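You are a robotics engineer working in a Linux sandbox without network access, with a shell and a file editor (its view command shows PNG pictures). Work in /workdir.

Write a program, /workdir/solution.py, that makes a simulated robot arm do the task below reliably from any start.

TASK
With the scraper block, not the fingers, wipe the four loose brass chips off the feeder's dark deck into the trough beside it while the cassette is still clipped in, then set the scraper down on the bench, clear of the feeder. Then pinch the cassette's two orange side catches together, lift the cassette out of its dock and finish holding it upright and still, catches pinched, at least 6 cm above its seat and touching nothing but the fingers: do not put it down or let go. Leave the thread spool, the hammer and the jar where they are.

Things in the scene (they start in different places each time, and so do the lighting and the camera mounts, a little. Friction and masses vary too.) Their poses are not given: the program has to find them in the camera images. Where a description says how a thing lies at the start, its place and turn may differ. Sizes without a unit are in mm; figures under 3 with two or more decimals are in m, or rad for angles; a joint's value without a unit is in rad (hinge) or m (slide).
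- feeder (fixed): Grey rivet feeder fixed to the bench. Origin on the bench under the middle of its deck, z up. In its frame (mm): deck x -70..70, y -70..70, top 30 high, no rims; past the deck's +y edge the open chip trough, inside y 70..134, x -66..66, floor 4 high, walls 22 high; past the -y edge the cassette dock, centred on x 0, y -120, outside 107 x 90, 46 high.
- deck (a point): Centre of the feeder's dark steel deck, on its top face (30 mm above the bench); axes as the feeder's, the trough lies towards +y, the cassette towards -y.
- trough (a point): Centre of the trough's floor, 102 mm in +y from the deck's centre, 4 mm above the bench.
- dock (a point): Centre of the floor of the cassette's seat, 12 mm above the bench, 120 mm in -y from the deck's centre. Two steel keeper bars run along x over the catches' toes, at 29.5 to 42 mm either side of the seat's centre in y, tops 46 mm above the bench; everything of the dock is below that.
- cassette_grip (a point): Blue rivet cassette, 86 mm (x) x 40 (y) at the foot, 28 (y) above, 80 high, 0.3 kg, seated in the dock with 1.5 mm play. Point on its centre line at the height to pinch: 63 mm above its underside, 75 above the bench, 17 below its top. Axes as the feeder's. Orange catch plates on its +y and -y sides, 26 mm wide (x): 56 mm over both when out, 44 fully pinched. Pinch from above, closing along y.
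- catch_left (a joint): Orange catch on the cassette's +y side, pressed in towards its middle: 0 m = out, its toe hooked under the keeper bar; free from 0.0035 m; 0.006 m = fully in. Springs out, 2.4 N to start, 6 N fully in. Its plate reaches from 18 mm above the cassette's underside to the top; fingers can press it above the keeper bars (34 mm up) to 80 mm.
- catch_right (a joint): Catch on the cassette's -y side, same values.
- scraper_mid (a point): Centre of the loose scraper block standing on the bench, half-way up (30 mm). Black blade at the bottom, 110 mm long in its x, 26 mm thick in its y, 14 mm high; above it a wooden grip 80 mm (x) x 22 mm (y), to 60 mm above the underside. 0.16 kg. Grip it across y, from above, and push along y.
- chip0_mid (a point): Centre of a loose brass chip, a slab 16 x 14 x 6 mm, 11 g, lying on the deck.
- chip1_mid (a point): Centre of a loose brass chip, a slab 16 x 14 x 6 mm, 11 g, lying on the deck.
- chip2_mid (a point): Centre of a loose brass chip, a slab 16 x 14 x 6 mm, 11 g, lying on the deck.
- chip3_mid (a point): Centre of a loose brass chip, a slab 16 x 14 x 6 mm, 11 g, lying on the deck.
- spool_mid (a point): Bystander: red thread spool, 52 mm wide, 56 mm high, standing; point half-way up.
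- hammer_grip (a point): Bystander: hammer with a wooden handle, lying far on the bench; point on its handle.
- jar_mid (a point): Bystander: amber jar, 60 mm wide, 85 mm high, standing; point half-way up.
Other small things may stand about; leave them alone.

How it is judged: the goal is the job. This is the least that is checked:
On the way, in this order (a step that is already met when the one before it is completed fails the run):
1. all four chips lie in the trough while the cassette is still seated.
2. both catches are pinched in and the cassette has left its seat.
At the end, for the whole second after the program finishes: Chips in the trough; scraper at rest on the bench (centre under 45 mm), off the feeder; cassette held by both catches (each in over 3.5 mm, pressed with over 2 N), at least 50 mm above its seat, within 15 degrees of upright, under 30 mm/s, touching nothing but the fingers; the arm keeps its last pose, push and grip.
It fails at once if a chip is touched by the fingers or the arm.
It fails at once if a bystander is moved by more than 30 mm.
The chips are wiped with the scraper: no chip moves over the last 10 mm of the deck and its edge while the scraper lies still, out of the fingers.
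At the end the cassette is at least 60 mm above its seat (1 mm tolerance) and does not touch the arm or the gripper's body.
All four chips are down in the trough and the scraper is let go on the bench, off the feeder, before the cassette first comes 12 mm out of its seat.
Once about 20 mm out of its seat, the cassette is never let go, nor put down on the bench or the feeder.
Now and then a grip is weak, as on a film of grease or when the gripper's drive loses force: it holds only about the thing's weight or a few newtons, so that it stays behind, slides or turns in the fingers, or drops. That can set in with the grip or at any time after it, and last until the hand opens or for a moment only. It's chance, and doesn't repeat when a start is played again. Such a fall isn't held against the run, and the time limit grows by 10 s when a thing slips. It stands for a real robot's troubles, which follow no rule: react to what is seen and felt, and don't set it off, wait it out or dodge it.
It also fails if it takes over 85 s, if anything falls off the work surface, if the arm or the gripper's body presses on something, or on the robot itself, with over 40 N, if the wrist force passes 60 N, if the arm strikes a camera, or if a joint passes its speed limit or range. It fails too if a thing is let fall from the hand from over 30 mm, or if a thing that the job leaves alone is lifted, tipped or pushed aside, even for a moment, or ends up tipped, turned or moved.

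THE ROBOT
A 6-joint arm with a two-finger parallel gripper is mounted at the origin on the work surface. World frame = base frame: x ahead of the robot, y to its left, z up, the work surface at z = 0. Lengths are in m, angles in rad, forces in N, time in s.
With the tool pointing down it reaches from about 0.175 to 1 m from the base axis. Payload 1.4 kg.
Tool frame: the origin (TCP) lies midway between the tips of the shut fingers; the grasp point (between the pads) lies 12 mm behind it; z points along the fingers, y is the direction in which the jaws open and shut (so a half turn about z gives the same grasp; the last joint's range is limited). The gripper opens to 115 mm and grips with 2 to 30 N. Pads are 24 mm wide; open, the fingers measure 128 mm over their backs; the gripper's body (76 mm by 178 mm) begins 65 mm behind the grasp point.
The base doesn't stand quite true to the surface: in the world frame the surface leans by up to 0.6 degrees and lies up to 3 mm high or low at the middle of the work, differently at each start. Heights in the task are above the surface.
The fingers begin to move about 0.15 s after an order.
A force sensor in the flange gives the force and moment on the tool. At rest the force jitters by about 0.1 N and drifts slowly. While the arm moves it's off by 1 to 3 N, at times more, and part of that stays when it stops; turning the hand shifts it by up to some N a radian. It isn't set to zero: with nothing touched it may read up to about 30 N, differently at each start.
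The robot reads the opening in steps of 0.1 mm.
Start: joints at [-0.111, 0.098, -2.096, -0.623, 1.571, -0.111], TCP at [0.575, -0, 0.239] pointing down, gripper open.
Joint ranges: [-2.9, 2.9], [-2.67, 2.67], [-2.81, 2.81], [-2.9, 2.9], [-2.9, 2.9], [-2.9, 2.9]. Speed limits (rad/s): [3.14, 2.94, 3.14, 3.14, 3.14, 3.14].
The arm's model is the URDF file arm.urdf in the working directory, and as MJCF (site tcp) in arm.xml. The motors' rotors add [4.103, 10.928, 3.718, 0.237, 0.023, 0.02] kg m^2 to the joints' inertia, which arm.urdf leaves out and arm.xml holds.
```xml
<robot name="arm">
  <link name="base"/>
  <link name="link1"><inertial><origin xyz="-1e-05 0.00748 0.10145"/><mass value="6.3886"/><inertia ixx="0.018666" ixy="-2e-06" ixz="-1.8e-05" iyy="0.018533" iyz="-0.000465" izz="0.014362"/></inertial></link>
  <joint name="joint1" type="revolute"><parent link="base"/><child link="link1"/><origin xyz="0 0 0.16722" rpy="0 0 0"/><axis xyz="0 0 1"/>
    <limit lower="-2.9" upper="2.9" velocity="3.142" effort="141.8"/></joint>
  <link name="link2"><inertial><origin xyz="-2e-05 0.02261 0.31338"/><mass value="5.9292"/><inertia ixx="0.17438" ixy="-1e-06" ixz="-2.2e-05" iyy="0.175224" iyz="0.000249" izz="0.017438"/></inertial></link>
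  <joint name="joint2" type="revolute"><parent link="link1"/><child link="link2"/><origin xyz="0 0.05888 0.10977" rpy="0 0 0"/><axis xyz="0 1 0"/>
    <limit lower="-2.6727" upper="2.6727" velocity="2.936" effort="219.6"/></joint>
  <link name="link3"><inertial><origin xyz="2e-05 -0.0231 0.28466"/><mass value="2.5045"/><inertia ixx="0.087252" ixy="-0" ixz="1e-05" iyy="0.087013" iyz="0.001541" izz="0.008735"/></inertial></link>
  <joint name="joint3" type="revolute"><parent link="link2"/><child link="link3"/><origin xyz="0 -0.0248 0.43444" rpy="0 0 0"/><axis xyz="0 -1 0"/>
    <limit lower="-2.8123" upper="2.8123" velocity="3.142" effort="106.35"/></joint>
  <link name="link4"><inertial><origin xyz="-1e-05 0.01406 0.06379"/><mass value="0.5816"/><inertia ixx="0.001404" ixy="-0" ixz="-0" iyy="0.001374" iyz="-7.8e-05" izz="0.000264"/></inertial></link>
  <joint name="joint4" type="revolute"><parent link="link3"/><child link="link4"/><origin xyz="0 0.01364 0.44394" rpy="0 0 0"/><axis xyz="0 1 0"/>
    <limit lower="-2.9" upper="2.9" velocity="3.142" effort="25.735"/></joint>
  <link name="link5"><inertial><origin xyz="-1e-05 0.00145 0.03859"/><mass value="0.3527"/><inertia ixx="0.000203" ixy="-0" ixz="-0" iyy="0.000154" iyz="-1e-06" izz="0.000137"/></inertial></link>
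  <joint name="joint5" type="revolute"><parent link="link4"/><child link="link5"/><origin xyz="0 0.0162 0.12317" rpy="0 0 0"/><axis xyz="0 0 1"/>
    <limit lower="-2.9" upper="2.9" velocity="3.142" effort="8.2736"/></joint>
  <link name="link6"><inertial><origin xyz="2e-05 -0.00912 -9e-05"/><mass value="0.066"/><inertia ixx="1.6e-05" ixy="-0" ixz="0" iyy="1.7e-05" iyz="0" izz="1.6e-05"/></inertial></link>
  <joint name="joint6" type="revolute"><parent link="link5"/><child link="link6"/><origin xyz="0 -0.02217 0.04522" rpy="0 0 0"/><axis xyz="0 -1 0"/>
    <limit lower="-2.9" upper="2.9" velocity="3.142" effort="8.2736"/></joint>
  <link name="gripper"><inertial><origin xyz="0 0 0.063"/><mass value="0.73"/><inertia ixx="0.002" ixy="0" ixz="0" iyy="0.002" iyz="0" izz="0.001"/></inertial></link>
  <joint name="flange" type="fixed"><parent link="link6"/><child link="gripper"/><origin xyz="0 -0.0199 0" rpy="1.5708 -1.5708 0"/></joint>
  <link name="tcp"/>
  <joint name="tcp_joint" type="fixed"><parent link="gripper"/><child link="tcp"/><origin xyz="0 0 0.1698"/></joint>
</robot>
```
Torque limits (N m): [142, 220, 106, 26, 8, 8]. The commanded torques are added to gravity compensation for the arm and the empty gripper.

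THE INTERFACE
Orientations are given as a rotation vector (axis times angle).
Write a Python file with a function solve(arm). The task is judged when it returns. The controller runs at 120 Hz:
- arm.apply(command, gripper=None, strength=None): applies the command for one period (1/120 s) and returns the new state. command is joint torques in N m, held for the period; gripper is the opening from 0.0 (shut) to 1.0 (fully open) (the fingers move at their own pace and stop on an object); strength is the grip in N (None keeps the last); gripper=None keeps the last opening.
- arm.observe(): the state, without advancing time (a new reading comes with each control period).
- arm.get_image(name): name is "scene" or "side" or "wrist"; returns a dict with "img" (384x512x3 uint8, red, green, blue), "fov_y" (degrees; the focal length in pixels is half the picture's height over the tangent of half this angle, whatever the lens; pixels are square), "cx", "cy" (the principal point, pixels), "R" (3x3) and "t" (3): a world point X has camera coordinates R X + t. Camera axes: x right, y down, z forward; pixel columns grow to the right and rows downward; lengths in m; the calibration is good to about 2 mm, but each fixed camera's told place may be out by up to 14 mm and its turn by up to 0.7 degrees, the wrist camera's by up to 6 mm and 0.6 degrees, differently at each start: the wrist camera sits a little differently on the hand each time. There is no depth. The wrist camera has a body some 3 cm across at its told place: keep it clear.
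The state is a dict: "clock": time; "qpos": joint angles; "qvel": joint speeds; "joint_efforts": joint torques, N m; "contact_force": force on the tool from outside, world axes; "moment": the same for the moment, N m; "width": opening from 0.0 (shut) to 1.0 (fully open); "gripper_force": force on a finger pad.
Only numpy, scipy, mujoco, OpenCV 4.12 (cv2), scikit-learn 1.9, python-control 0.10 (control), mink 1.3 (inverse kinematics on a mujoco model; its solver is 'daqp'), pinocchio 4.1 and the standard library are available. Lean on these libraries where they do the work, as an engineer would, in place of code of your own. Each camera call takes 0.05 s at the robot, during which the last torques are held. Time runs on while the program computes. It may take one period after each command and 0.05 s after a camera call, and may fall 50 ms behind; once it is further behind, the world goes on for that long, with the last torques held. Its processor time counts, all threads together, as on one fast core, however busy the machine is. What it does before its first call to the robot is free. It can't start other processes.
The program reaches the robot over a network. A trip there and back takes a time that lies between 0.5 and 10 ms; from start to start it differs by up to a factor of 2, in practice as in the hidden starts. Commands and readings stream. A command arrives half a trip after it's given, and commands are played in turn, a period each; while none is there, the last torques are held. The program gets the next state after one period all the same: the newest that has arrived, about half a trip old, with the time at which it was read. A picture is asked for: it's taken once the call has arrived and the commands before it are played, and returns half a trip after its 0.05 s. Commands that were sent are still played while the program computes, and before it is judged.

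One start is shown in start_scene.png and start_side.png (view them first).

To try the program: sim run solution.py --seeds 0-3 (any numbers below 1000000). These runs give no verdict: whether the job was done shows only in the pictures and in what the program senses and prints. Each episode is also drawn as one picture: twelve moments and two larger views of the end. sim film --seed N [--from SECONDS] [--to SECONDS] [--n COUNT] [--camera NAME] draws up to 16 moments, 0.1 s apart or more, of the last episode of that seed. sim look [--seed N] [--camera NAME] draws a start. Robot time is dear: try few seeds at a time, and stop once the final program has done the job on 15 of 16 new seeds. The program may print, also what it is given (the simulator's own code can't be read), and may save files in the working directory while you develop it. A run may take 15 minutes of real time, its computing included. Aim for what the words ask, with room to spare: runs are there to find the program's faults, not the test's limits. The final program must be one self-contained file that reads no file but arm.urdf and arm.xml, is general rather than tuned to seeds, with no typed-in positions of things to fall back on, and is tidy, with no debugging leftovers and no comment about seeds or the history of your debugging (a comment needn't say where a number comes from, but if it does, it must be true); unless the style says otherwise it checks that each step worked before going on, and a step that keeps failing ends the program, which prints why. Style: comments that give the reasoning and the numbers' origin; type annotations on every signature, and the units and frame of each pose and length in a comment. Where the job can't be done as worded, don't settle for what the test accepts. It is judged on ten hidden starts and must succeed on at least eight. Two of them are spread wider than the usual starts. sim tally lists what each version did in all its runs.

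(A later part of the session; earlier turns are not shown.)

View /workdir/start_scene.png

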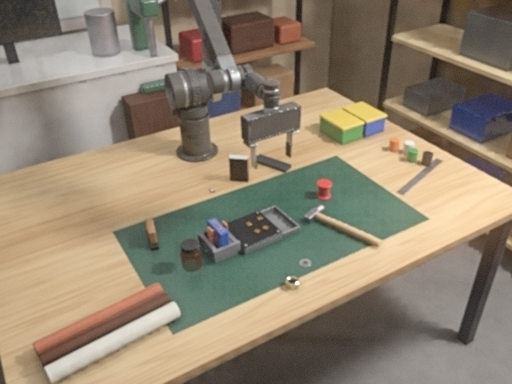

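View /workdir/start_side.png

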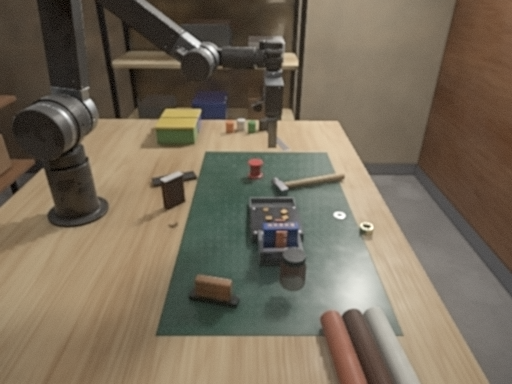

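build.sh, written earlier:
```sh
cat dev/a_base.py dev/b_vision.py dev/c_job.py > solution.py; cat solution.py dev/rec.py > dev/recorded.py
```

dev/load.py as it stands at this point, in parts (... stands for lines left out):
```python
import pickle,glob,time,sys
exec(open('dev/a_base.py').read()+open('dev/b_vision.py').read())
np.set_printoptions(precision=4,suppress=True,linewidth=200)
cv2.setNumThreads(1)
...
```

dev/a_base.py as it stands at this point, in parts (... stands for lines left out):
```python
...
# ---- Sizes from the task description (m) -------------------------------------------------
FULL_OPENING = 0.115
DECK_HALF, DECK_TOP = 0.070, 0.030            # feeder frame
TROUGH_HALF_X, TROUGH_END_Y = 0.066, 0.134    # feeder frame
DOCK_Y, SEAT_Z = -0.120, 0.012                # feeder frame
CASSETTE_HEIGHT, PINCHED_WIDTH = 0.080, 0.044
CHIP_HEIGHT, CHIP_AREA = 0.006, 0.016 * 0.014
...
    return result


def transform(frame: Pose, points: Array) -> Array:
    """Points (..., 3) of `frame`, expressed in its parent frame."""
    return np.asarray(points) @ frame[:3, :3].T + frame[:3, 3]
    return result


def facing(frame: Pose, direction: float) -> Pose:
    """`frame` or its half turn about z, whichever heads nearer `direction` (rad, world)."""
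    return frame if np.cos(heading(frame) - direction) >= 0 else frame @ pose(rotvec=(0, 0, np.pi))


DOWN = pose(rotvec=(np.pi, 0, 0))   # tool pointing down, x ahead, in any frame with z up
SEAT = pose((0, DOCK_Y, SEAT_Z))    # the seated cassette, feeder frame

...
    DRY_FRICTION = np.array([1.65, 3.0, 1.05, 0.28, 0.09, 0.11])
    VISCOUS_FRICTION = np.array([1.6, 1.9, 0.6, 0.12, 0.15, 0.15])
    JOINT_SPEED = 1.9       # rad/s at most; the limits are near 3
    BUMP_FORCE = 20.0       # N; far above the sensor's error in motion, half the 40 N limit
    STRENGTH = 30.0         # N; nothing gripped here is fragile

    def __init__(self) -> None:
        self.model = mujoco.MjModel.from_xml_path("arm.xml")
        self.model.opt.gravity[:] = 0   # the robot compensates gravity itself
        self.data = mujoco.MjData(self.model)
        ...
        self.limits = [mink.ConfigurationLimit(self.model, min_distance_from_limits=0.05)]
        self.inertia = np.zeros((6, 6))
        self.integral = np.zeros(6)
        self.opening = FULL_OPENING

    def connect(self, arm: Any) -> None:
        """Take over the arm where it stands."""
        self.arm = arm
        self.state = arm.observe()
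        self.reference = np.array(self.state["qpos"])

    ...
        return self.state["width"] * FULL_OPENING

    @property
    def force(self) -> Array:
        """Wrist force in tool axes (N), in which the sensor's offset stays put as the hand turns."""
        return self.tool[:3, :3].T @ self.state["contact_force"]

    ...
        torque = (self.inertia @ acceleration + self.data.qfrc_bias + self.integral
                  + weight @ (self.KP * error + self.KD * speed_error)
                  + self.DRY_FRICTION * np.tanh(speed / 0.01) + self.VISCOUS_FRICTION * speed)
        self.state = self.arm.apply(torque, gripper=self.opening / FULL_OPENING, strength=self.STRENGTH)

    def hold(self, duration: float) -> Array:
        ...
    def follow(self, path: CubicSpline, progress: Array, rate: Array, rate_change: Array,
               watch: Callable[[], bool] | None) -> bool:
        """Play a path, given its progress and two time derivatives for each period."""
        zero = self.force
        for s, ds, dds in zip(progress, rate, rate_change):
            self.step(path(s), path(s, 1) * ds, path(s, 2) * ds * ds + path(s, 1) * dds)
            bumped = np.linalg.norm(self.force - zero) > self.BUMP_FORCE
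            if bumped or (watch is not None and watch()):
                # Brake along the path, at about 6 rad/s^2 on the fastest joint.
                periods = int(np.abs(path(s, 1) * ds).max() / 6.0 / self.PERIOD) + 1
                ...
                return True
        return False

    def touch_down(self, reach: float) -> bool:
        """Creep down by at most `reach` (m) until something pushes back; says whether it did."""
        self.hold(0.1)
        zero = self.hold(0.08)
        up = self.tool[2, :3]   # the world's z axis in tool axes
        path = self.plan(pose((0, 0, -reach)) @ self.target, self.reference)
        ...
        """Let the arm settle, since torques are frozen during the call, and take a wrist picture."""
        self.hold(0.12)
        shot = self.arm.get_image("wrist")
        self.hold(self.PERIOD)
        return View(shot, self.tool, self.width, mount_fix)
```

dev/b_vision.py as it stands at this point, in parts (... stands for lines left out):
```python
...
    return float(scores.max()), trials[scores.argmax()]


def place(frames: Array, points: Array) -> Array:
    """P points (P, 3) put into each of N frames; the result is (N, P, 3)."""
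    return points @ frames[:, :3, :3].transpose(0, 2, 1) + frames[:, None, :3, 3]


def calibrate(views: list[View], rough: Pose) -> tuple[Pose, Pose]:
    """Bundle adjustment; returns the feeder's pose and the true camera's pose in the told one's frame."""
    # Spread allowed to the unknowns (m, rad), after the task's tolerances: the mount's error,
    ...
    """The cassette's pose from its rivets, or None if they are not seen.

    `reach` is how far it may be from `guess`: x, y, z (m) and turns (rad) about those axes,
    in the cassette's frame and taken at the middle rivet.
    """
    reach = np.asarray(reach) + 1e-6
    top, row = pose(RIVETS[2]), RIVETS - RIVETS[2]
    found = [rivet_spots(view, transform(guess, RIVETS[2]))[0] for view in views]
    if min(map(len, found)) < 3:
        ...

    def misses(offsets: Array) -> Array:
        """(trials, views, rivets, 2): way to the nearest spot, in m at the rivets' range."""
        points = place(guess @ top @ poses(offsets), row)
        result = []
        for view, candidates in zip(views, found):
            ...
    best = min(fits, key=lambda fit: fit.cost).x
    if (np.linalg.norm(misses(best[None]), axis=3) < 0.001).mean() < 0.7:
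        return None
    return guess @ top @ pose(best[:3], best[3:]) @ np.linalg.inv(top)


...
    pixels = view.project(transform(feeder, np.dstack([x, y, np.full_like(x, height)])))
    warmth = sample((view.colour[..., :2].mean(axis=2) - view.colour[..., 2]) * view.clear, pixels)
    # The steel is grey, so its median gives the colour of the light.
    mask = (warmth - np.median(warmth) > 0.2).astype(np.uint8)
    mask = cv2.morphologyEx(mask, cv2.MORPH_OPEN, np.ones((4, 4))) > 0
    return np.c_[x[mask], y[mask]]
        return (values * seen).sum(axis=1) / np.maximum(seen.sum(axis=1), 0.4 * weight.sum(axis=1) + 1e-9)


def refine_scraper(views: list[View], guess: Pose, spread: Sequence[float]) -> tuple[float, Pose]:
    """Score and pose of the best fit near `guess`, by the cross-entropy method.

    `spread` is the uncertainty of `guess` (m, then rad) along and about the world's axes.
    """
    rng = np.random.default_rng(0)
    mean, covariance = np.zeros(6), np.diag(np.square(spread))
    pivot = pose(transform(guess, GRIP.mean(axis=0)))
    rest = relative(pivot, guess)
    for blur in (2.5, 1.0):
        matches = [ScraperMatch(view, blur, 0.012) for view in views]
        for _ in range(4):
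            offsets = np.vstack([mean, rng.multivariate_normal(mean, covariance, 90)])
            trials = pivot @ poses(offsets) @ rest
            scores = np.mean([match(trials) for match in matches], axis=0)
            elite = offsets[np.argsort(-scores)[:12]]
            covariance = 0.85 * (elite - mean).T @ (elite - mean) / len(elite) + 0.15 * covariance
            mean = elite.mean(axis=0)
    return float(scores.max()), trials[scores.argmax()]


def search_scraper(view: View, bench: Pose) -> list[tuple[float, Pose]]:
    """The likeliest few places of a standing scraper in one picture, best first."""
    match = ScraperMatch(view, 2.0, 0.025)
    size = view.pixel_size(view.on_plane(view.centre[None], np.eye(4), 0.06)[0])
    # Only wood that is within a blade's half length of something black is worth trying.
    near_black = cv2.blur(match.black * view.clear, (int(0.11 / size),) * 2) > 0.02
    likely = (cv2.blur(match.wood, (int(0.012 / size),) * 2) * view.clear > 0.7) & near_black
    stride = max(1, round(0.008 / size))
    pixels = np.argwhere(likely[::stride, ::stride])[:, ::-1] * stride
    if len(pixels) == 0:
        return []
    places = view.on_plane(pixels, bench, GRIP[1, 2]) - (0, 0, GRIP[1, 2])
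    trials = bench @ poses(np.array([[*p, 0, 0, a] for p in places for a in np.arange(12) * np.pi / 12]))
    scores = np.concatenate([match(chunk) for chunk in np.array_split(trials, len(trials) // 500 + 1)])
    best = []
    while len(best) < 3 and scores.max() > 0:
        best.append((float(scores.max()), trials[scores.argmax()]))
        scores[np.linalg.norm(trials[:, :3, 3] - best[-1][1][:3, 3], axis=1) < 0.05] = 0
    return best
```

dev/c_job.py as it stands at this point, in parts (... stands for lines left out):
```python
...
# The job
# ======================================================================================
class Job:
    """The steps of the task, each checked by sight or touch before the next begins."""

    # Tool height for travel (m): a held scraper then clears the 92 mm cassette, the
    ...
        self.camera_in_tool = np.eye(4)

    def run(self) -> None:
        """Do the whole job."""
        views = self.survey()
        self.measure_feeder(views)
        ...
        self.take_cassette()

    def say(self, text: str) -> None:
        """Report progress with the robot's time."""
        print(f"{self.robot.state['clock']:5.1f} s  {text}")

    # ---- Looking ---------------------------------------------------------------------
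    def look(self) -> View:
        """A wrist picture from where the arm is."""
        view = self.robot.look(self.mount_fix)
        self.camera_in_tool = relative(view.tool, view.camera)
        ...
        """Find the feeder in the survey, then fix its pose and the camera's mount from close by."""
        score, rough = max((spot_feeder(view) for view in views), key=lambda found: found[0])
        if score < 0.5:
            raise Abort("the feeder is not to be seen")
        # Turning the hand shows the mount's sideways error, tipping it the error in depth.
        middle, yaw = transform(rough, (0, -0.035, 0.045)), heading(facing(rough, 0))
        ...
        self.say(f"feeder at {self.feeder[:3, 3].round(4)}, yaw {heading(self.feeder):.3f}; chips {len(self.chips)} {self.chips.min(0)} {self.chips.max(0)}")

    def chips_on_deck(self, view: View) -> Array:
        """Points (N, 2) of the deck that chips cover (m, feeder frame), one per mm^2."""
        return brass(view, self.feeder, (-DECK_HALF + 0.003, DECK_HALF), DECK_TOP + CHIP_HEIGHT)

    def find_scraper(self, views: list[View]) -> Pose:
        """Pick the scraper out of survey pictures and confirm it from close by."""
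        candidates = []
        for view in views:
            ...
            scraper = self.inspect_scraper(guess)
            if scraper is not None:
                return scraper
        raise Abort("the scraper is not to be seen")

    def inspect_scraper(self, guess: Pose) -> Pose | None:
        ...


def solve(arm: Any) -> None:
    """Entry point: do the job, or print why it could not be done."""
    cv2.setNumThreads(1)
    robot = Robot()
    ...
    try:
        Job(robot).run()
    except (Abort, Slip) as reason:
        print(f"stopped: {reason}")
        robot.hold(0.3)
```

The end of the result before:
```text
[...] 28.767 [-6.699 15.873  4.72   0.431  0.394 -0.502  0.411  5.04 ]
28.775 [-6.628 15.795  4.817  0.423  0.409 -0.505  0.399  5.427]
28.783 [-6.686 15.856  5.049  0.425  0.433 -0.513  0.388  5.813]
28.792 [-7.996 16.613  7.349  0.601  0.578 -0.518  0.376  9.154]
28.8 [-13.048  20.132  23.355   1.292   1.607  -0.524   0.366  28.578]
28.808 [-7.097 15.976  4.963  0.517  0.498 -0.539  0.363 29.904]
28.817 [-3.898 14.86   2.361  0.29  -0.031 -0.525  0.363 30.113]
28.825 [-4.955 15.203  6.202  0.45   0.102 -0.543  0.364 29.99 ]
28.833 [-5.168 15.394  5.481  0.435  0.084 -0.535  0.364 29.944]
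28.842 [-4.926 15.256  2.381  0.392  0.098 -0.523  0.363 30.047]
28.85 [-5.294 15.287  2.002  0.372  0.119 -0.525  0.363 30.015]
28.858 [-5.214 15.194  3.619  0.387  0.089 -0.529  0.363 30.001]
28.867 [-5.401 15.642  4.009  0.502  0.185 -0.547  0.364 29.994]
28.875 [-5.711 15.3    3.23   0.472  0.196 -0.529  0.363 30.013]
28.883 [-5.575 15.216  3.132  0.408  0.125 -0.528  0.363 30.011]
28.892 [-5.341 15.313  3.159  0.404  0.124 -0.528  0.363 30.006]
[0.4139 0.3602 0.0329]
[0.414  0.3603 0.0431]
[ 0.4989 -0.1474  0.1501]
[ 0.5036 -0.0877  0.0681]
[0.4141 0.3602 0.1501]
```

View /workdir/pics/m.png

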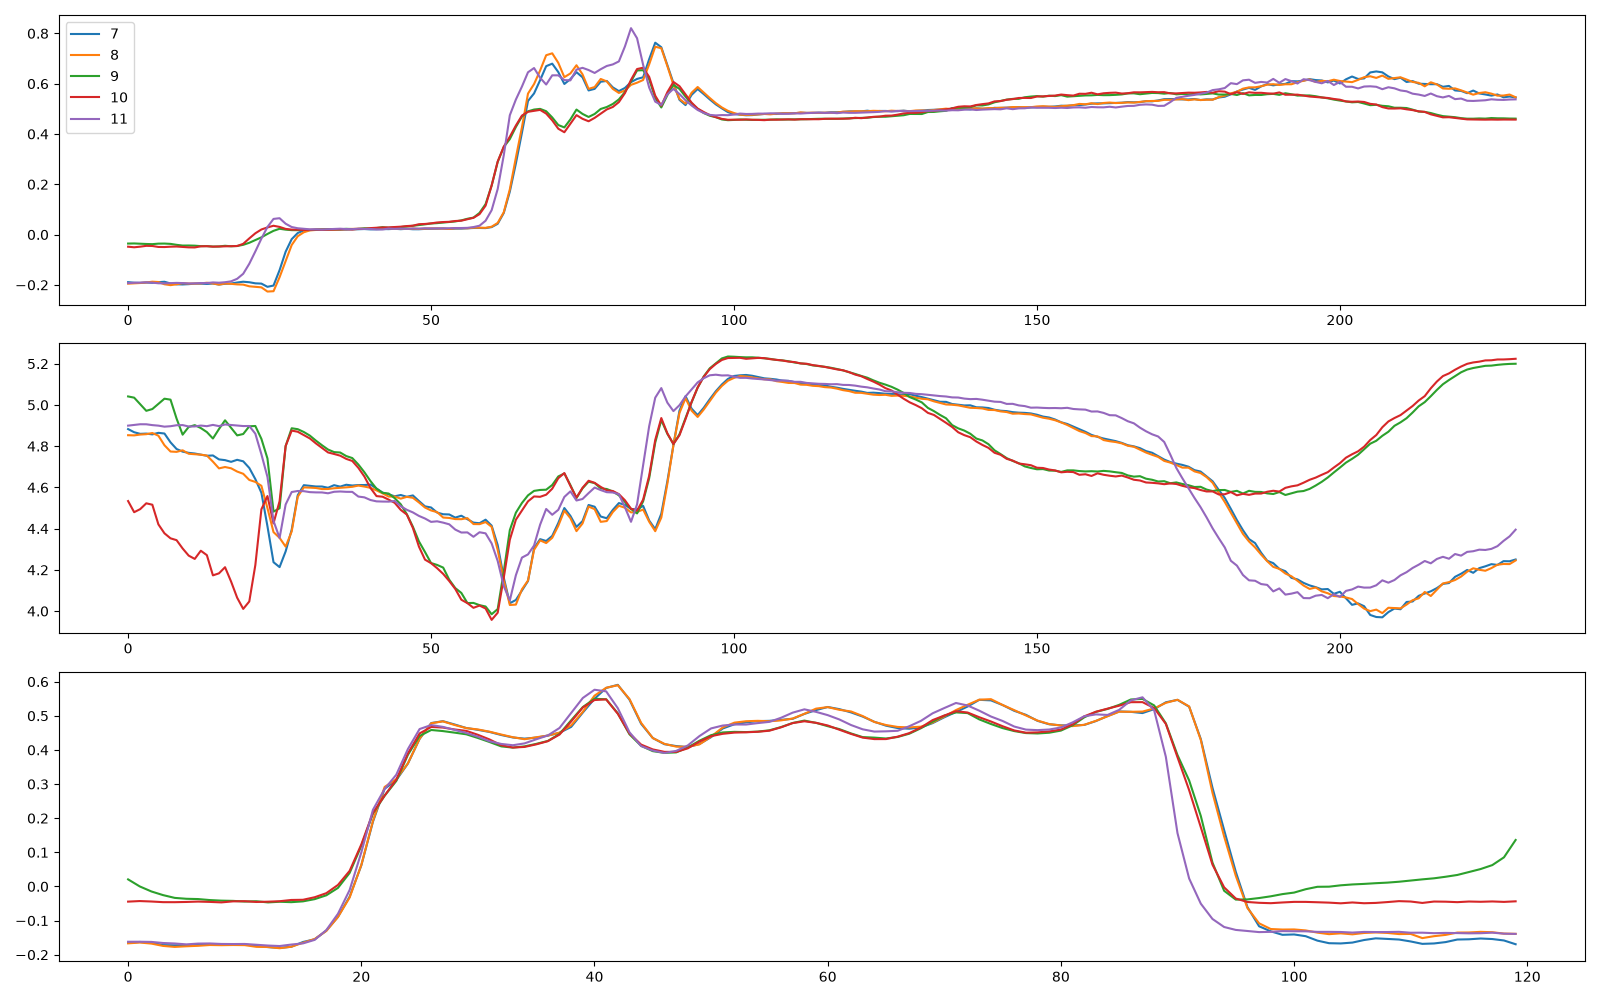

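```bash
cd /workdir; python - <<'E'
import re
a=open('dev/a_base.py').read()
a=a.replace('''    BUMP_FORCE = 20.0       # N; far above the sensor's error in motion, half the 40 N limit
    STRENGTH = 30.0         # N; nothing gripped here is fragile
''','''    BUMP_FORCE = 25.0       # N; far above the sensor's error in motion, well under the 40 N limit
    FIRM_GRIP = 25.0        # N; four times what the cassette's catches need
''')
a=a.replace('''        self.opening = FULL_OPENING

    def connect(self, arm: Any) -> None:
        """Take over the arm where it stands."""
        self.arm = arm
''','''        self.opening = FULL_OPENING     # ordered gap between the pads (m)
        self.strength = self.FIRM_GRIP
        self.arm = arm
''').replace("def __init__(self) -> None:\n        self.model","def __init__(self, arm: Any) -> None:\n        self.model")
a=a.replace("strength=self.STRENGTH","strength=self.strength")
a=a.replace('''    @property
    def force(self)''','''    @property
    def grip_is_firm(self) -> bool:
        """Whether the pads press about as hard as ordered."""
        return self.state["gripper_force"] > 0.7 * self.strength

    @property
    def force(self)''')
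a=a.replace('''        zero = self.force
        for s, ds''','''        zero, load = self.force, np.zeros(3)
        for s, ds''').replace('''            bumped = np.linalg.norm(self.force - zero) > self.BUMP_FORCE
''','''            load += 0.4 * (self.force - zero - load)    # smooths away the spike of a light touch
            bumped = np.linalg.norm(load) > self.BUMP_FORCE
''')
a=a.replace('''    def touch_down(''','''    def move_guarded(self, goal: Pose, speed: float, limit: float) -> bool:
        """Like `move`, but stops and returns True if the wrist force changes by `limit` (N)."""
        zero = self.force
        return self.move(goal, speed, lambda: np.linalg.norm(self.force - zero) > limit)

    def touch_down(''')
a=a.replace('''        self.hold(0.1)
        zero = self.hold(0.08)''','''        self.hold(0.06)
        zero = self.hold(0.06)''')
a=a.replace('''        self.hold(self.PERIOD)
        return View''','''        self.hold(self.PERIOD)
        if self.opening > 0:
            # Long computing may follow. With an empty hand, no torque and the joints'
            # friction keep the arm stiller than a frozen feedback torque would.
            self.state = self.arm.apply(np.zeros(6))
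        return View''')
a=a.replace('''def facing(''','''def azimuth(frame: Pose) -> float:
    """Direction from the robot's base to the frame's origin (rad)."""
    return float(np.arctan2(frame[1, 3], frame[0, 3]))


def facing(''')
a=a.replace('''def transform(frame''','''def place(frames: Array, points: Array) -> Array:
    """P points (P, 3) put into each of N frames; the result is (N, P, 3)."""
    return points @ frames[:, :3, :3].transpose(0, 2, 1) + frames[:, None, :3, 3]


def transform(frame''')
a=a.replace('''DOCK_Y, SEAT_Z''','''FEEDER_Y = (-0.165, 0.138)                    # both ends of the feeder, in its frame
DOCK_Y, SEAT_Z''').replace("TROUGH_HALF_X, TROUGH_END_Y = 0.066, 0.134    # feeder frame","TROUGH_END_Y, TROUGH_FLOOR = 0.134, 0.004     # feeder frame")
open('dev/a_base.py','w').write(a)

b=open('dev/b_vision.py').read()
b=re.sub(r'def place\(frames.*?\n\n\n','',b,flags=re.S)
b=b.replace('''in the cassette's frame and taken at the middle rivet.''','''in the cassette's frame and taken where the pads hold it.''')
b=b.replace("top, row = pose(RIVETS[2]), RIVETS - RIVETS[2]","pivot = pose((0, 0, 0.058))\n    row = RIVETS - pivot[:3, 3]").replace("guess @ top @","guess @ pivot @").replace("np.linalg.inv(top)","np.linalg.inv(pivot)")
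b=b.replace("warmth - np.median(warmth) > 0.2","warmth - np.median(warmth) > 0.3")
i=b.index('def refine_scraper')
b=b[:i]+'''def refine_scraper(views: list[View], guess: Pose, spread: Sequence[float]) -> tuple[float, Pose]:
    """Score and pose of the best fit near `guess`, by the cross-entropy method.

    `spread` is the uncertainty of `guess` (m, then rad) along and about the world's axes.
    """
    rng = np.random.default_rng(0)
    freedoms = np.count_nonzero(spread)
    mean, covariance = np.zeros(6), np.diag(np.square(spread))
    pivot = pose(transform(guess, GRIP.mean(axis=0)))
    rest = relative(pivot, guess)
    for blur in (2.5, 1.0):
        matches = [ScraperMatch(view, blur, 0.012) for view in views]
        for _ in range(freedoms + 2):
            offsets = np.vstack([mean, rng.multivariate_normal(mean, covariance, 25 * freedoms)])
            trials = pivot @ poses(offsets) @ rest
            scores = np.mean([match(trials) for match in matches], axis=0)
            elite = offsets[np.argsort(-scores)[:4 * freedoms]]
            covariance = 0.85 * (elite - mean).T @ (elite - mean) / len(elite) + 0.15 * covariance
            mean = elite.mean(axis=0)
    return float(scores.max()), trials[scores.argmax()]


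def over_feeder(points: Array, margin: float) -> Array:
    """Which points (m, feeder frame) lie over the feeder or within `margin` (m) of its outline."""
    return ((np.abs(points[:, 0]) < DECK_HALF + margin)
            & (points[:, 1] > FEEDER_Y[0] - margin) & (points[:, 1] < FEEDER_Y[1] + margin))


def search_scraper(view: View, feeder: Pose, fallen: bool) -> list[Pose]:
    """The likeliest few poses of the scraper in one picture.

    It is sought standing on the bench and, if it has `fallen`, also on its side and on the feeder.
    """
    match = ScraperMatch(view, 2.0, 0.025)
    size = view.pixel_size(view.on_plane(view.centre[None], np.eye(4), GRIP[1, 2])[0])
    # Only wood that is within a blade's half length of something black is worth trying.
    near_black = cv2.blur(match.black * view.clear, (int(0.11 / size),) * 2) > 0.02
    likely = (cv2.blur(match.wood, (int(0.012 / size),) * 2) * view.clear > 0.7) & near_black
    stride = max(1, round(0.008 / size))
    pixels = np.argwhere(likely[::stride, ::stride])[:, ::-1] * stride

    # For each way of resting: the scraper's pose relative to the middle of the grip's upper
    # face, that face's height above the support (m), and the turns to try (rad).
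    turns = np.arange(24) * np.pi / 12
    ways = [(pose((0, 0, -GRIP[1, 2])), GRIP[1, 2], turns[:12])]
    if fallen:
        ways.append((pose((0, GRIP[:, 2].mean(), -GRIP[1, 1]), (np.pi / 2, 0, 0)), GRIP[1, 1] + BLADE[1, 1], turns))
    best = []
    for from_face, height, angles in ways:
        places = view.on_plane(pixels, feeder, height)
        on_feeder = over_feeder(places, 0.0)
        places[on_feeder] = view.on_plane(pixels[on_feeder], feeder, height + DECK_TOP)
        places = places if fallen else places[~on_feeder]
        if len(places) == 0:
            continue
        trials = feeder @ poses(np.array([[*p, 0, 0, a] for p in places for a in angles])) @ from_face
        scores = np.concatenate([match(chunk) for chunk in np.array_split(trials, len(trials) // 500 + 1)])
        for _ in range(3):
            if scores.max() > 0.3:
                best.append(trials[scores.argmax()])
                scores[np.linalg.norm(trials[:, :3, 3] - best[-1][:3, 3], axis=1) < 0.05] = 0
    return best


def grip_end(view: View, scraper: Pose) -> float:
    """Where the wood seems to meet the blade, along x of the pose the held scraper should have (m).

    The camera sees this spot at a slant, so it shifts by about 0.2 mm for each mm that the
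    scraper slides and 0.5 mm for each degree that it turns, whatever lies behind it.
    """
    x, y = np.meshgrid(np.arange(0.025, 0.052, 0.0001), np.linspace(-0.006, 0.006, 13))
    pixels = view.project(transform(scraper, np.dstack([x, y, np.full_like(x, BLADE[1, 2])])))
    warmth = sample(cv2.GaussianBlur(view.colour[..., 0] - view.colour[..., 2], (0, 0), 1.0), pixels).mean(axis=0)
    wood = warmth > (np.median(warmth[:50]) + np.median(warmth[-30:])) / 2
    return float(x[0, 0] + 0.0001 * wood.sum())


def clutter(views: list[View], bench: Pose, around: Pose) -> Array:
    """Points (N, 3) of the bench within 0.25 m of `around` where no picture shows bare mat or wood (m, world)."""
    middle = relative(bench, around)[:2, 3]
    x, y = np.meshgrid(*(m + np.arange(-0.25, 0.25, 0.005) for m in middle))
    points = transform(bench, np.dstack([x, y, 0 * x]))
    bare = np.zeros(x.shape, bool)
    for view in views:
        pixels = view.project(points)
        red, green, blue = cv2.split(sample(view.colour, pixels))
        mat = (green - red > 0.08) & (green > blue)
        wood = (green > np.log(130)) & (red - green > 0.04) & (red - green < 0.35) & (green - blue > 0.04)
        bare |= (mat | wood) & (sample(view.clear, pixels) > 0.5)
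    # Slivers, such as the mat's border, are no obstacles; nor is whatever stands at `around`.
    taken = cv2.morphologyEx((~bare).astype(np.uint8), cv2.MORPH_OPEN, np.ones((3, 3))) > 0
    return points[taken & (np.hypot(x - middle[0], y - middle[1]) > 0.07)]


'''
open('dev/b_vision.py','w').write(b)
E
sed -i 's/^rb=Robot()/class _A:\n    def observe(s): return dict(qpos=np.array([-0.111, 0.098, -2.096, -0.623, 1.571, -0.111]))\nrb=Robot(_A())/' dev/load.py
cat > dev/c_job.py <<'E'
# ======================================================================================
# The job
# ======================================================================================
def end_grasp(tilt: float) -> Pose:
    """Tool pose in the scraper frame for holding the wooden grip by its ends, tipped by `tilt` (rad)."""
    return pose((0, 0, 0.035), (0, 0, np.pi / 2)) @ DOWN @ pose(rotvec=(0, tilt, 0))


class Job:
    """The steps of the task, each checked by sight or touch before the next begins."""

    # Tool height for travel (m): a held scraper then clears the cassette (92 mm) and the
    # jar (85 mm) by about 25 mm.
    TRAVEL_HEIGHT = 0.150
    # Fingertips 30 mm above the blade's underside: deep in the hand, yet far above the chips.
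    SCRAPER_GRASP = pose((0, 0, 0.030)) @ DOWN      # tool pose, scraper frame
    # Fingertips 46 mm above the cassette's underside, which is 12 mm above the keeper bars.
    CASSETTE_GRASP = pose((0, 0, 0.046)) @ DOWN     # tool pose, cassette frame
    # Width of the thing and opening for the approach (m): 11 to 12 mm to spare on either side.
    ACROSS_GRIP, ALONG_GRIP, OVER_CATCHES = (0.022, 0.044), (0.080, 0.104), (PINCHED_WIDTH, 0.080)
    SCRAPER_SCORE = 0.6
    TRIAL_LIFT = 0.010      # m; shows a weak grip while the thing can still just be set back
    LIFT = 0.072            # m above the seat; 60 mm are asked for
    ATTEMPTS = 5
    # Tool x, y (m, world) for pictures from above: straight ahead first, then further out.
    NEAR_SURVEY = ((0.60, 0.24), (0.60, 0.0), (0.60, -0.24))
    FAR_SURVEY = ((0.50, -0.50), (0.74, -0.25), (0.74, 0.25), (0.50, 0.50))

    def __init__(self, robot: Robot) -> None:
        self.robot = robot
        self.mount_fix = np.eye(4)          # true camera pose in the frame of the told one
        self.camera_in_tool = np.eye(4)
        self.overview: list[View] = []      # the first survey
        self.feeder = np.eye(4)             # its z = 0 plane is the bench
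        self.parking = np.eye(4)            # the scraper's first pose: a place known to be free
        self.chips: Array | None = None     # see `chips_on_deck`; None once they may have moved
        self.last_left: Pose | None = None  # where the scraper was set down; None after a fall
        self.held_width = 0.0               # m, of the thing in the hand
        self.grip_mark = 0.0                # `grip_end` just after the scraper was gripped

    def run(self) -> None:
        """Do the whole job."""
        self.overview = self.survey(self.NEAR_SURVEY)
        self.measure_feeder()
        self.parking = self.find_scraper(self.overview, fallen=False)
        self.clear_deck()
        self.take_cassette()

    def say(self, text: str) -> None:
        """Report progress with the robot's time."""
        print(f"{self.robot.state['clock']:5.1f} s  {text}")

    # ---- Looking ---------------------------------------------------------------------
    def look(self) -> View:
        """A wrist picture from where the arm is."""
        view = self.robot.look(self.mount_fix)
        self.camera_in_tool = relative(view.tool, view.camera)
        return view

    def look_at(self, point: Array, distance: float, yaw: float, lean: float = 0.0) -> View:
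        """Picture world `point` from `distance` (m), with the hand headed `yaw` (rad).

        `lean` (rad) swings the hand about the line from the base, which keeps the elbow unfolded.
        """
        outward = np.array([point[0], point[1], 0]) / np.hypot(point[0], point[1])
        tool = pose(rotvec=lean * outward) @ pose(rotvec=(0, 0, yaw)) @ DOWN
        # Aim a little above the picture's middle, since the fingers fill its lower corners.
        tool[:3, 3] = point - transform(tool @ self.camera_in_tool, (0, -0.13 * distance, distance))
        self.robot.opening = FULL_OPENING
        self.robot.move(tool)
        return self.look()

    def survey(self, stations: Sequence[tuple[float, float]]) -> list[View]:
        """Overlapping pictures from 0.63 m up, each about 0.8 m wide."""
        self.robot.opening = FULL_OPENING
        views = []
        for x, y in stations:
            self.robot.move(pose((x, y, 0.48)) @ DOWN, speed=0.8)
            views.append(self.look())
        return views

    def measure_feeder(self) -> None:
        """Find the feeder in the overview, then fix its pose and the camera's mount from close by."""
        score, rough = max((spot_feeder(view) for view in self.overview), key=lambda found: found[0])
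        if score < 0.5:
            raise Abort("the feeder is not to be seen")
        # Turning the hand shows the mount's sideways error, leaning it the error in depth.
        middle, yaw = transform(rough, (0, -0.035, 0.045)), heading(facing(rough, azimuth(rough)))
        close = [self.look_at(middle, 0.38, yaw + turn, lean)
                 for turn, lean in ((-0.7, 0.35), (0.0, 0.0), (0.7, -0.35))]
        self.feeder, self.mount_fix = calibrate(self.overview + close, rough)
        for view in self.overview + close:
            view.camera = view.told @ self.mount_fix
        self.chips = self.chips_on_deck(close[1])
        self.say(f"feeder at {self.feeder[:3, 3].round(4)} m, yaw {heading(self.feeder):.3f} rad, "
                 f"with {len(self.chips)} mm^2 of brass on its deck")

    def chips_on_deck(self, view: View) -> Array:
        """Points (N, 2) of the deck that chips cover (m, feeder frame), one per mm^2."""
        return brass(view, self.feeder, (-DECK_HALF + 0.003, DECK_HALF), DECK_TOP + CHIP_HEIGHT)

    def find_scraper(self, views: list[View], fallen: bool) -> Pose:
        """Pick the scraper out of survey pictures and confirm it from close by."""
        for wider in (False, True):
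            views = self.survey(self.FAR_SURVEY) if wider else views
            candidates = [refine_scraper([view], guess, (0.006, 0.006, 0, 0, 0, 0.15))
                          for view in views for guess in search_scraper(view, self.feeder, fallen)]
            candidates.sort(key=lambda found: -found[0])
            self.say(f"DBG candidates {[(round(s, 2), p[:3, 3].round(3).tolist()) for s, p in candidates[:6]]}")
            for _, guess in candidates[:3]:
                scraper = self.inspect_scraper(guess, fallen)
                if scraper is not None:
                    return scraper
        raise Abort("the scraper is not to be seen")

    def inspect_scraper(self, guess: Pose, fallen: bool = False) -> Pose | None:
        """The pose of the scraper near `guess`, from above it; None if it is not there.

        One picture is enough if it rests flat on a known surface. Once `fallen` it may lean
        on something, and three pictures give its height and tilt as well.
        """
        guess = facing(guess, azimuth(guess))
        yaw = azimuth(guess) if fallen else heading(guess)
        views = [self.look_at(transform(guess, (0, 0, 0.04)), 0.30, yaw, lean)
                 for lean in ((-0.35, 0.35, 0.0) if fallen else (0.0,))]
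        spread = (0.006, 0.006, 0.012, 0.25, 0.25, 0.12) if fallen else (0.005, 0.005, 0, 0, 0, 0.08)
        score, scraper = refine_scraper(views, guess, spread)
        self.say(f"scraper at {scraper[:3, 3].round(4)} m, yaw {heading(scraper):.2f} rad, match {score:.2f} DBG {scraper[2,:3].round(2)}")
        return scraper if score > self.SCRAPER_SCORE else None

    # ---- Handling --------------------------------------------------------------------
    def grasp(self, tool: Pose, sizes: tuple[float, float]) -> None:
        """Come down onto `tool` and close; `sizes` are the thing's width and the opening before (m)."""
        robot = self.robot
        self.held_width, robot.opening = sizes
        robot.move(tool @ pose((0, 0, -0.06)))
        if abs(robot.width - robot.opening) > 0.002:
            robot.set_fingers(robot.opening)
        if robot.move_guarded(tool, 0.12, 8.0):
            raise Slip("a finger landed on something")
        robot.set_fingers(0.0)
        # The catches give up to 2.5 mm beyond their stops under a firm grip.
        if abs(robot.width - self.held_width) > 0.0035 or not robot.grip_is_firm:
            raise Slip(f"the fingers stopped at {1000 * robot.width:.1f} mm with {robot.state['gripper_force']:.0f} N")

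    def hand_is_empty(self) -> bool:
        """Whether the fingers have closed past the thing they held."""
        return self.robot.width < self.held_width - 0.008

    def carry(self, goal: Pose, speed: float = 0.5) -> None:
        """Move with a thing in the hand, and stop as soon as it is lost."""
        if self.robot.move(goal, speed, self.hand_is_empty) or self.hand_is_empty():
            raise Slip("it fell out of the fingers")

    def withdraw(self, opening: float) -> None:
        """Open to `opening` (m), which also ends a weak grip, and leave along the fingers' axis."""
        robot = self.robot
        robot.strength = robot.FIRM_GRIP
        robot.set_fingers(max(opening, robot.opening))
        if robot.target[2, 3] < self.TRAVEL_HEIGHT:
            robot.move(robot.target @ pose((0, 0, -0.04)), 0.25)
            robot.move(raised(robot.target, max(robot.target[2, 3], self.TRAVEL_HEIGHT)), 0.4)

    def land(self, tool: Pose, sure: bool) -> float:
        """Lower the held scraper towards `tool` until it touches; returns how early it did (m).

        Unless `sure` of its place in the fingers, feel for the surface from 35 mm up, which
        is as far as it can slide or turn without being lost.
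        """
        robot = self.robot
        feel = 0.006 if sure else 0.035
        if not robot.move_guarded(pose((0, 0, feel)) @ tool, 0.25, 8.0) and not robot.touch_down(feel + 0.005):
            raise Slip("nothing touched where the scraper should have")
        if self.hand_is_empty():
            raise Slip("it fell out of the fingers")
        return float(robot.tool[2, 3] - tool[2, 3])

    def release(self, scraper: Pose, grasp: Pose) -> None:
        """Let go of the landed scraper, held by `grasp` (scraper frame), so that it rests at `scraper`."""
        robot = self.robot
        tool = scraper @ grasp
        if robot.tool[2, 3] - tool[2, 3] > 0.003:
            # It slid or turned: pressed down through slack fingers it comes to stand flat.
            robot.strength = 2.0
            robot.hold(0.25)
            robot.move_guarded(pose((0, 0, 0.001)) @ tool, 0.04, 10.0)
        self.last_left = scraper
        self.withdraw(self.held_width + 0.022)

    # ---- Scraper ---------------------------------------------------------------------
    def clear_deck(self) -> None:
        """Wipe until the chips are seen in the trough and the scraper is seen parked."""
        scraper = self.parking
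        for _ in range(self.ATTEMPTS):
            self.last_left = scraper
            try:
                self.use_scraper(scraper)
            except Slip as reason:
                self.say(f"trouble with the scraper: {reason}")
                self.withdraw(self.held_width + 0.022)
            found = None if self.last_left is None else self.inspect_scraper(self.last_left)
            if found is None:
                self.chips = None   # a falling scraper may have struck them
                found = self.find_scraper(self.survey(self.NEAR_SURVEY), fallen=True)
            scraper = found
            outline = transform(relative(self.feeder, scraper), np.vstack(
                [np.linspace((-0.055, 0, z), (0.055, 0, z), 12) for z in (0, GRIP[1, 2])]))
            # Clear of the feeder by 15 mm beyond its half thickness, and down on the bench.
            parked = not over_feeder(outline, 0.028).any() and outline[:, 2].mean() < 0.036
            if parked and self.chips is None:
                self.check_chips()
                if len(self.chips) == 0:
                    return
        raise Abort("the deck could not be cleared and the scraper parked")

    def check_chips(self) -> None:
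        """Look at deck and trough from the trough's side, where the deck's edge hides nothing."""
        view = self.look_at(transform(self.feeder, (0, 0.085, 0.02)), 0.33,
                            heading(facing(self.feeder, azimuth(self.feeder))))
        left = self.chips_on_deck(view)
        self.chips = left if len(left) > 40 else left[:0]   # even a chip on edge shows 84 mm^2
        inside = len(brass(view, self.feeder, (DECK_HALF, TROUGH_END_Y), TROUGH_FLOOR + CHIP_HEIGHT))
        self.say(f"brass on the deck: {len(left)} mm^2, in the trough: {inside} mm^2")
        # Chips may lie on each other or on edge, so their area is only a rough count.
        if len(self.chips) == 0 and inside * 1e-6 < 1.5 * CHIP_AREA:
            raise Abort("the chips have left the deck but are not in the trough")

    def use_scraper(self, scraper: Pose) -> None:
        """One trip with the scraper: wipe if it stands and the chips' places are known, then park it."""
        if scraper[2, 2] < 0.7:
            self.stand_up(scraper)
            return
        scraper = facing(scraper, azimuth(scraper))
        self.grasp(scraper @ self.SCRAPER_GRASP, self.ACROSS_GRIP)
        self.last_left = None
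        self.grip_mark = self.read_grip_mark()
        self.lift_scraper(scraper)
        if self.chips is not None:
            self.lift_scraper(self.wipe())
        tool = self.parking @ self.SCRAPER_GRASP
        self.carry(raised(tool, self.TRAVEL_HEIGHT))
        self.land(tool, self.scraper_is_secure())
        self.release(self.parking, self.SCRAPER_GRASP)

    def read_grip_mark(self) -> float:
        """Take a picture of the held scraper and return its `grip_end` (m)."""
        view = self.look()
        return grip_end(view, view.tool @ np.linalg.inv(self.SCRAPER_GRASP))

    def scraper_is_secure(self) -> bool:
        """Whether the grip is firm and the scraper has moved less than about 3 mm or 1.2 degrees in it."""
        shift = abs(self.read_grip_mark() - self.grip_mark)
        if self.hand_is_empty():
            raise Slip("it fell out of the fingers")
        self.say(f"DBG shift {1000*shift:.2f} {self.robot.state['gripper_force']:.1f}")
        return shift < 0.0006 and self.robot.grip_is_firm

    def lift_scraper(self, scraper: Pose) -> None:
        """Raise the scraper from `scraper` to travel height; set it back if the grip proves weak."""
        tool = scraper @ self.SCRAPER_GRASP
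        for height in (tool[2, 3] + self.TRIAL_LIFT, self.TRAVEL_HEIGHT):
            self.carry(raised(tool, height), 0.3)
            if not self.scraper_is_secure():
                self.land(tool, sure=height < self.TRAVEL_HEIGHT)
                self.release(scraper, self.SCRAPER_GRASP)
                raise Slip("it slid while being lifted")

    def wipe(self) -> Pose:
        """Push the chips over the deck's edge in one stroke; returns where the scraper then stands."""
        robot = self.robot
        if len(self.chips) == 0:
            raise Abort("no chips are to be seen on the deck")
        low, high = self.chips.min(axis=0), self.chips.max(axis=0)
        # Centre the blade on the chips; if they are spread wider than it, take one side first.
        x = np.clip(min((low[0] + high[0]) / 2, low[0] + 0.048), -0.02, 0.02)
        # Land 12 mm behind the rearmost chip, with the blade no further back than the deck.
        y = max(low[1] - BLADE[1, 1] - 0.012, BLADE[1, 1] - DECK_HALF)
        if y + BLADE[1, 1] > low[1] - 0.001:
            raise Abort("a chip lies too near the dock for the blade to get behind it")

        def on_deck(along: float, above: float = 0.0) -> Pose:
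            """Scraper pose at feeder y = `along`, `above` the deck (m)."""
            return facing(self.feeder @ pose((x, along, DECK_TOP + above)), azimuth(self.feeder))

        self.carry(raised(on_deck(y) @ self.SCRAPER_GRASP, self.TRAVEL_HEIGHT))
        secure = self.scraper_is_secure()
        early = self.land(on_deck(y) @ self.SCRAPER_GRASP, secure)
        self.say(f"DBG early {1000*early:.1f} chips {low} {high}")
        if not secure or early > 0.004 or not self.scraper_is_secure():
            self.release(on_deck(y), self.SCRAPER_GRASP)
            raise Slip("it slid on the way to the deck")

        # The blade skims 1.5 mm over the deck, as felt: it cannot ride up a 6 mm chip, and
        # no drag loads the grip. The stroke ends with its face 10 mm past the edge.
        skim = early + 0.0015
        self.chips = None
        self.carry(on_deck(y, skim) @ self.SCRAPER_GRASP)
        self.carry(on_deck(DECK_HALF + 0.010 - BLADE[1, 1], skim) @ self.SCRAPER_GRASP, 0.13)
        # Back onto the deck before lifting, so that a scraper left behind does not tip into the trough.
        self.carry(on_deck(0.02, skim) @ self.SCRAPER_GRASP, 0.2)
        return on_deck(0.02, early)

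    def stand_up(self, scraper: Pose) -> None:
        """Bring a toppled scraper to the parking place and, if it is still needed, stand it up there.

        It is fetched from straight above, which needs no room beside it. At the parking place
        it is taken again with the hand tipped 45 degrees, and turned until the hand is tipped
        45 degrees the other way.
        """
        # Of the four ways to hold its ends square to its flat side, take the one that points
        # down and heads away from the base. The fingertips go 3 mm past the grip's middle.
        ways = [(scraper @ pose(rotvec=(0, 0, half_turn)), side) for half_turn in (0, np.pi) for side in (-1, 1)]
        wanted = (pose(rotvec=(0, 0, azimuth(scraper))) @ DOWN)[:3, :3]
        scraper, side = max(ways, key=lambda w: np.sum((w[0] @ end_grasp(w[1] * np.pi / 2))[:3, :3] * wanted))
        flat = end_grasp(side * np.pi / 2) @ pose((0, 0, 0.003))
        if (scraper @ flat)[2, 2] > -0.7:
            raise Abort("the scraper has fallen so that it cannot be gripped")
        self.grasp(scraper @ flat, self.ALONG_GRIP)
        self.last_left = None
        self.carry(raised(self.robot.target, self.TRAVEL_HEIGHT), 0.25)
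        tilt = -side * np.pi / 4
        lying = self.roomiest_tool(tilt, BLADE[1, 1]) @ np.linalg.inv(end_grasp(-tilt))
        self.carry(raised(lying @ flat, self.TRAVEL_HEIGHT))
        self.land(lying @ flat, sure=False)
        self.release(lying, flat)

        found = self.inspect_scraper(lying)
        if found is None:
            raise Slip("it does not lie where it was put")
        if self.chips is None:
            self.check_chips()
        if len(self.chips) == 0:
            self.chips = None
            return
        self.grasp(facing(found, heading(lying)) @ end_grasp(-tilt), self.ALONG_GRIP)
        self.last_left = None
        standing = self.roomiest_tool(-tilt, end_grasp(0)[2, 3]) @ np.linalg.inv(end_grasp(-tilt))
        self.carry(raised(self.robot.target, 0.10), 0.25)
        self.carry(raised(standing @ end_grasp(-tilt), 0.10))
        self.land(standing @ end_grasp(-tilt), sure=False)
        self.release(standing, end_grasp(-tilt))

    def roomiest_tool(self, tilt: float, height: float) -> Pose:
        """Tool pose `height` (m) above the parking place, tipped by `tilt` (rad), its body over bare bench."""
        obstacles = clutter(self.overview, self.feeder, self.parking)
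        spot = relative(self.feeder, self.parking)[:2, 3]
        outward = azimuth(self.parking) - heading(self.feeder)

        def tool(turn: float) -> Pose:
            """The pose, headed `turn` (rad) off the line from the base."""
            return self.feeder @ pose((*spot, height), (0, 0, outward + turn)) @ DOWN @ pose(rotvec=(0, tilt, 0))

        def room(turn: float) -> float:
            """Gap (m) from the body's long axis to the nearest obstacle; beyond 0.12 m, a small turn counts more."""
            body = transform(tool(turn), np.linspace((0, -0.089, -0.11), (0, 0.089, -0.11), 7))
            gaps = np.linalg.norm(body[:, None, :2] - obstacles[:, :2], axis=2)
            return float(gaps.min(initial=0.12)) - 0.005 * abs(turn)

        return tool(max(np.linspace(-1.4, 1.4, 15), key=room))

    # ---- Cassette --------------------------------------------------------------------
    def take_cassette(self) -> None:
        """Pinch and lift the cassette, and again if it stays behind or falls back into the dock."""
        seat = facing(self.feeder @ SEAT, azimuth(self.feeder))
        for attempt in range(self.ATTEMPTS):
            top = transform(seat, RIVETS[2])
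            if attempt == 0:
                cassette = fit_cassette([self.look_at(top, 0.24, heading(seat))], seat, (0.003, 0.003, 0, 0, 0, 0.04))
            else:
                views = [self.look_at(top, 0.28, heading(seat), lean) for lean in (-0.3, 0.3, 0.0)]
                cassette = fit_cassette(views, seat @ pose((0, 0, 0.012)), (0.015, 0.025, 0.025, 0, 0.3, 0.2))
            if cassette is None:
                raise Abort("the cassette is not to be seen in its dock")
            self.say(f"cassette {(1000 * relative(seat, cassette)[:3, 3]).round(1)} mm off its seat")
            try:
                self.lift_cassette(cassette, seat)
                return
            except Slip as reason:
                self.say(f"trouble with the cassette: {reason}")
                self.withdraw(self.OVER_CATCHES[1])
        raise Abort("the cassette could not be lifted out")

    def cassette_in_hand(self, expected: Pose) -> Pose | None:
        """The held cassette's pose in the tool frame, sought near `expected`; None if unseen."""
        view = self.look()
        if self.hand_is_empty():
            raise Slip("it fell out of the fingers")
        cassette = fit_cassette([view], view.tool @ expected, (0.005, 0.002, 0.03, 0, 0.4, 0.03))
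        self.say(f"DBG held {None if cassette is None else (1000*relative(view.tool @ expected, cassette)[:3,3]).round(1)} {self.robot.width:.4f} {self.robot.state['gripper_force']:.1f}")
        return None if cassette is None else relative(view.tool, cassette)

    def lift_cassette(self, cassette: Pose, seat: Pose) -> None:
        """Pinch the cassette where it is and hold it upright over its seat."""
        robot = self.robot
        tool, nominal = cassette @ self.CASSETTE_GRASP, np.linalg.inv(self.CASSETTE_GRASP)
        self.grasp(tool, self.OVER_CATCHES)
        first = self.cassette_in_hand(nominal)
        if first is None:
            raise Slip("it is not seen between the fingers")

        def moved(before: Pose, after: Pose | None, limit: float) -> bool:
            """Whether a rivet has shifted by more than `limit` (m) between two sightings."""
            return after is None or np.abs(transform(after, RIVETS) - transform(before, RIVETS)).max() > limit

        # The trial lift stays under the 20 mm beyond which it may not be put back.
        snagged = robot.move_guarded(pose(seat[:3, 2] * self.TRIAL_LIFT) @ tool, 0.06, 15.0)
        if snagged or moved(first, self.cassette_in_hand(first), 0.003) or not robot.grip_is_firm:
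            robot.move_guarded(tool, 0.04, 8.0)
            raise Slip("it did not come up with the hand")

        # From here on the fingers stay shut while they hold it. It is kept right over the
        # dock, and the hand makes up for any slide or turn until it is seen to be at rest.
        goal, seen = seat @ pose((0, 0, self.LIFT)), first
        self.carry(goal @ self.CASSETTE_GRASP, 0.12)
        for _ in range(20):
            before, seen = seen, self.cassette_in_hand(seen)
            if seen is None:
                seen = before
                continue
            held = seen @ np.linalg.inv(first) @ nominal    # only the change is trusted, so biases cancel
            error = relative(goal, robot.tool @ held)
            if error[2, 3] < -0.005 or turn_angle(error) > np.radians(6):
                self.say("the cassette has moved in the fingers; making up for it")
                self.carry(goal @ np.linalg.inv(held), 0.08)
            elif not moved(before, seen, 0.001) and robot.width < PINCHED_WIDTH + 0.002:
                self.say(f"done: cassette pinched and held {1000 * (self.LIFT + error[2, 3]):.0f} mm above its seat")
                robot.hold(0.15)
                if not self.hand_is_empty():
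                    return
        raise Abort("the cassette is in the hand, but not pinched and at rest; it may not be put down again")


def solve(arm: Any) -> None:
    """Entry point: do the job, or print why it could not be done."""
    cv2.setNumThreads(1)
    robot = Robot(arm)
    try:
        Job(robot).run()
    except Abort as reason:
        print(f"stopped: {reason}")
        robot.hold(0.3)
E
sh dev/build.sh; sim run dev/recorded.py --seeds 4,8,9,11
```

```text
seed 4: stopped at 0.00 s: the program stopped with an error, or used up its computing time (0.0 s)
  peaks (forces smoothed over 0.04 s; joint_speed as a share of its limit): {'wrist_N': 0.0, 'joint_speed': 0.0}
  printed:
    Traceback (most recent call last):
      File "/workdir/dev/recorded.py", line 119
        SEAT = pose((0, FEEDER_Y = (-0.165, 0.138)                    # both ends of the feeder, in its frame
                        ^^^^^^^^^^^^^^^^^^^^^^^^^^
    SyntaxError: invalid syntax. Maybe you meant '==' or ':=' instead of '='?
seed 8: stopped at 0.00 s: the program stopped with an error, or used up its computing time (0.0 s)
  peaks (forces smoothed over 0.04 s; joint_speed as a share of its limit): {'wrist_N': 0.0, 'joint_speed': 0.0}
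  printed:
    Traceback (most recent call last):
      File "/workdir/dev/recorded.py", line 119
        SEAT = pose((0, FEEDER_Y = (-0.165, 0.138)                    # both ends of the feeder, in its frame
                        ^^^^^^^^^^^^^^^^^^^^^^^^^^
    SyntaxError: invalid syntax. Maybe you meant '==' or ':=' instead of '='?
seed 9: stopped at 0.00 s: the program stopped with an error, or used up its computing time (0.0 s)
  peaks (forces smoothed over 0.04 s; joint_speed as a share of its limit): {'wrist_N': 0.0, 'joint_speed': 0.0}
  printed:
    Traceback (most recent call last):
      File "/workdir/dev/recorded.py", line 119
        SEAT = pose((0, FEEDER_Y = (-0.165, 0.138)                    # both ends of the feeder, in its frame
                        ^^^^^^^^^^^^^^^^^^^^^^^^^^
    SyntaxError: invalid syntax. Maybe you meant '==' or ':=' instead of '='?
seed 11: stopped at 0.00 s: the program stopped with an error, or used up its computing time (0.0 s)
  peaks (forces smoothed over 0.04 s; joint_speed as a share of its limit): {'wrist_N': 0.0, 'joint_speed': 0.0}
  printed:
    Traceback (most recent call last):
      File "/workdir/dev/recorded.py", line 119
        SEAT = pose((0, FEEDER_Y = (-0.165, 0.138)                    # both ends of the feeder, in its frame
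                        ^^^^^^^^^^^^^^^^^^^^^^^^^^
    SyntaxError: invalid syntax. Maybe you meant '==' or ':=' instead of '='?
4 run
```

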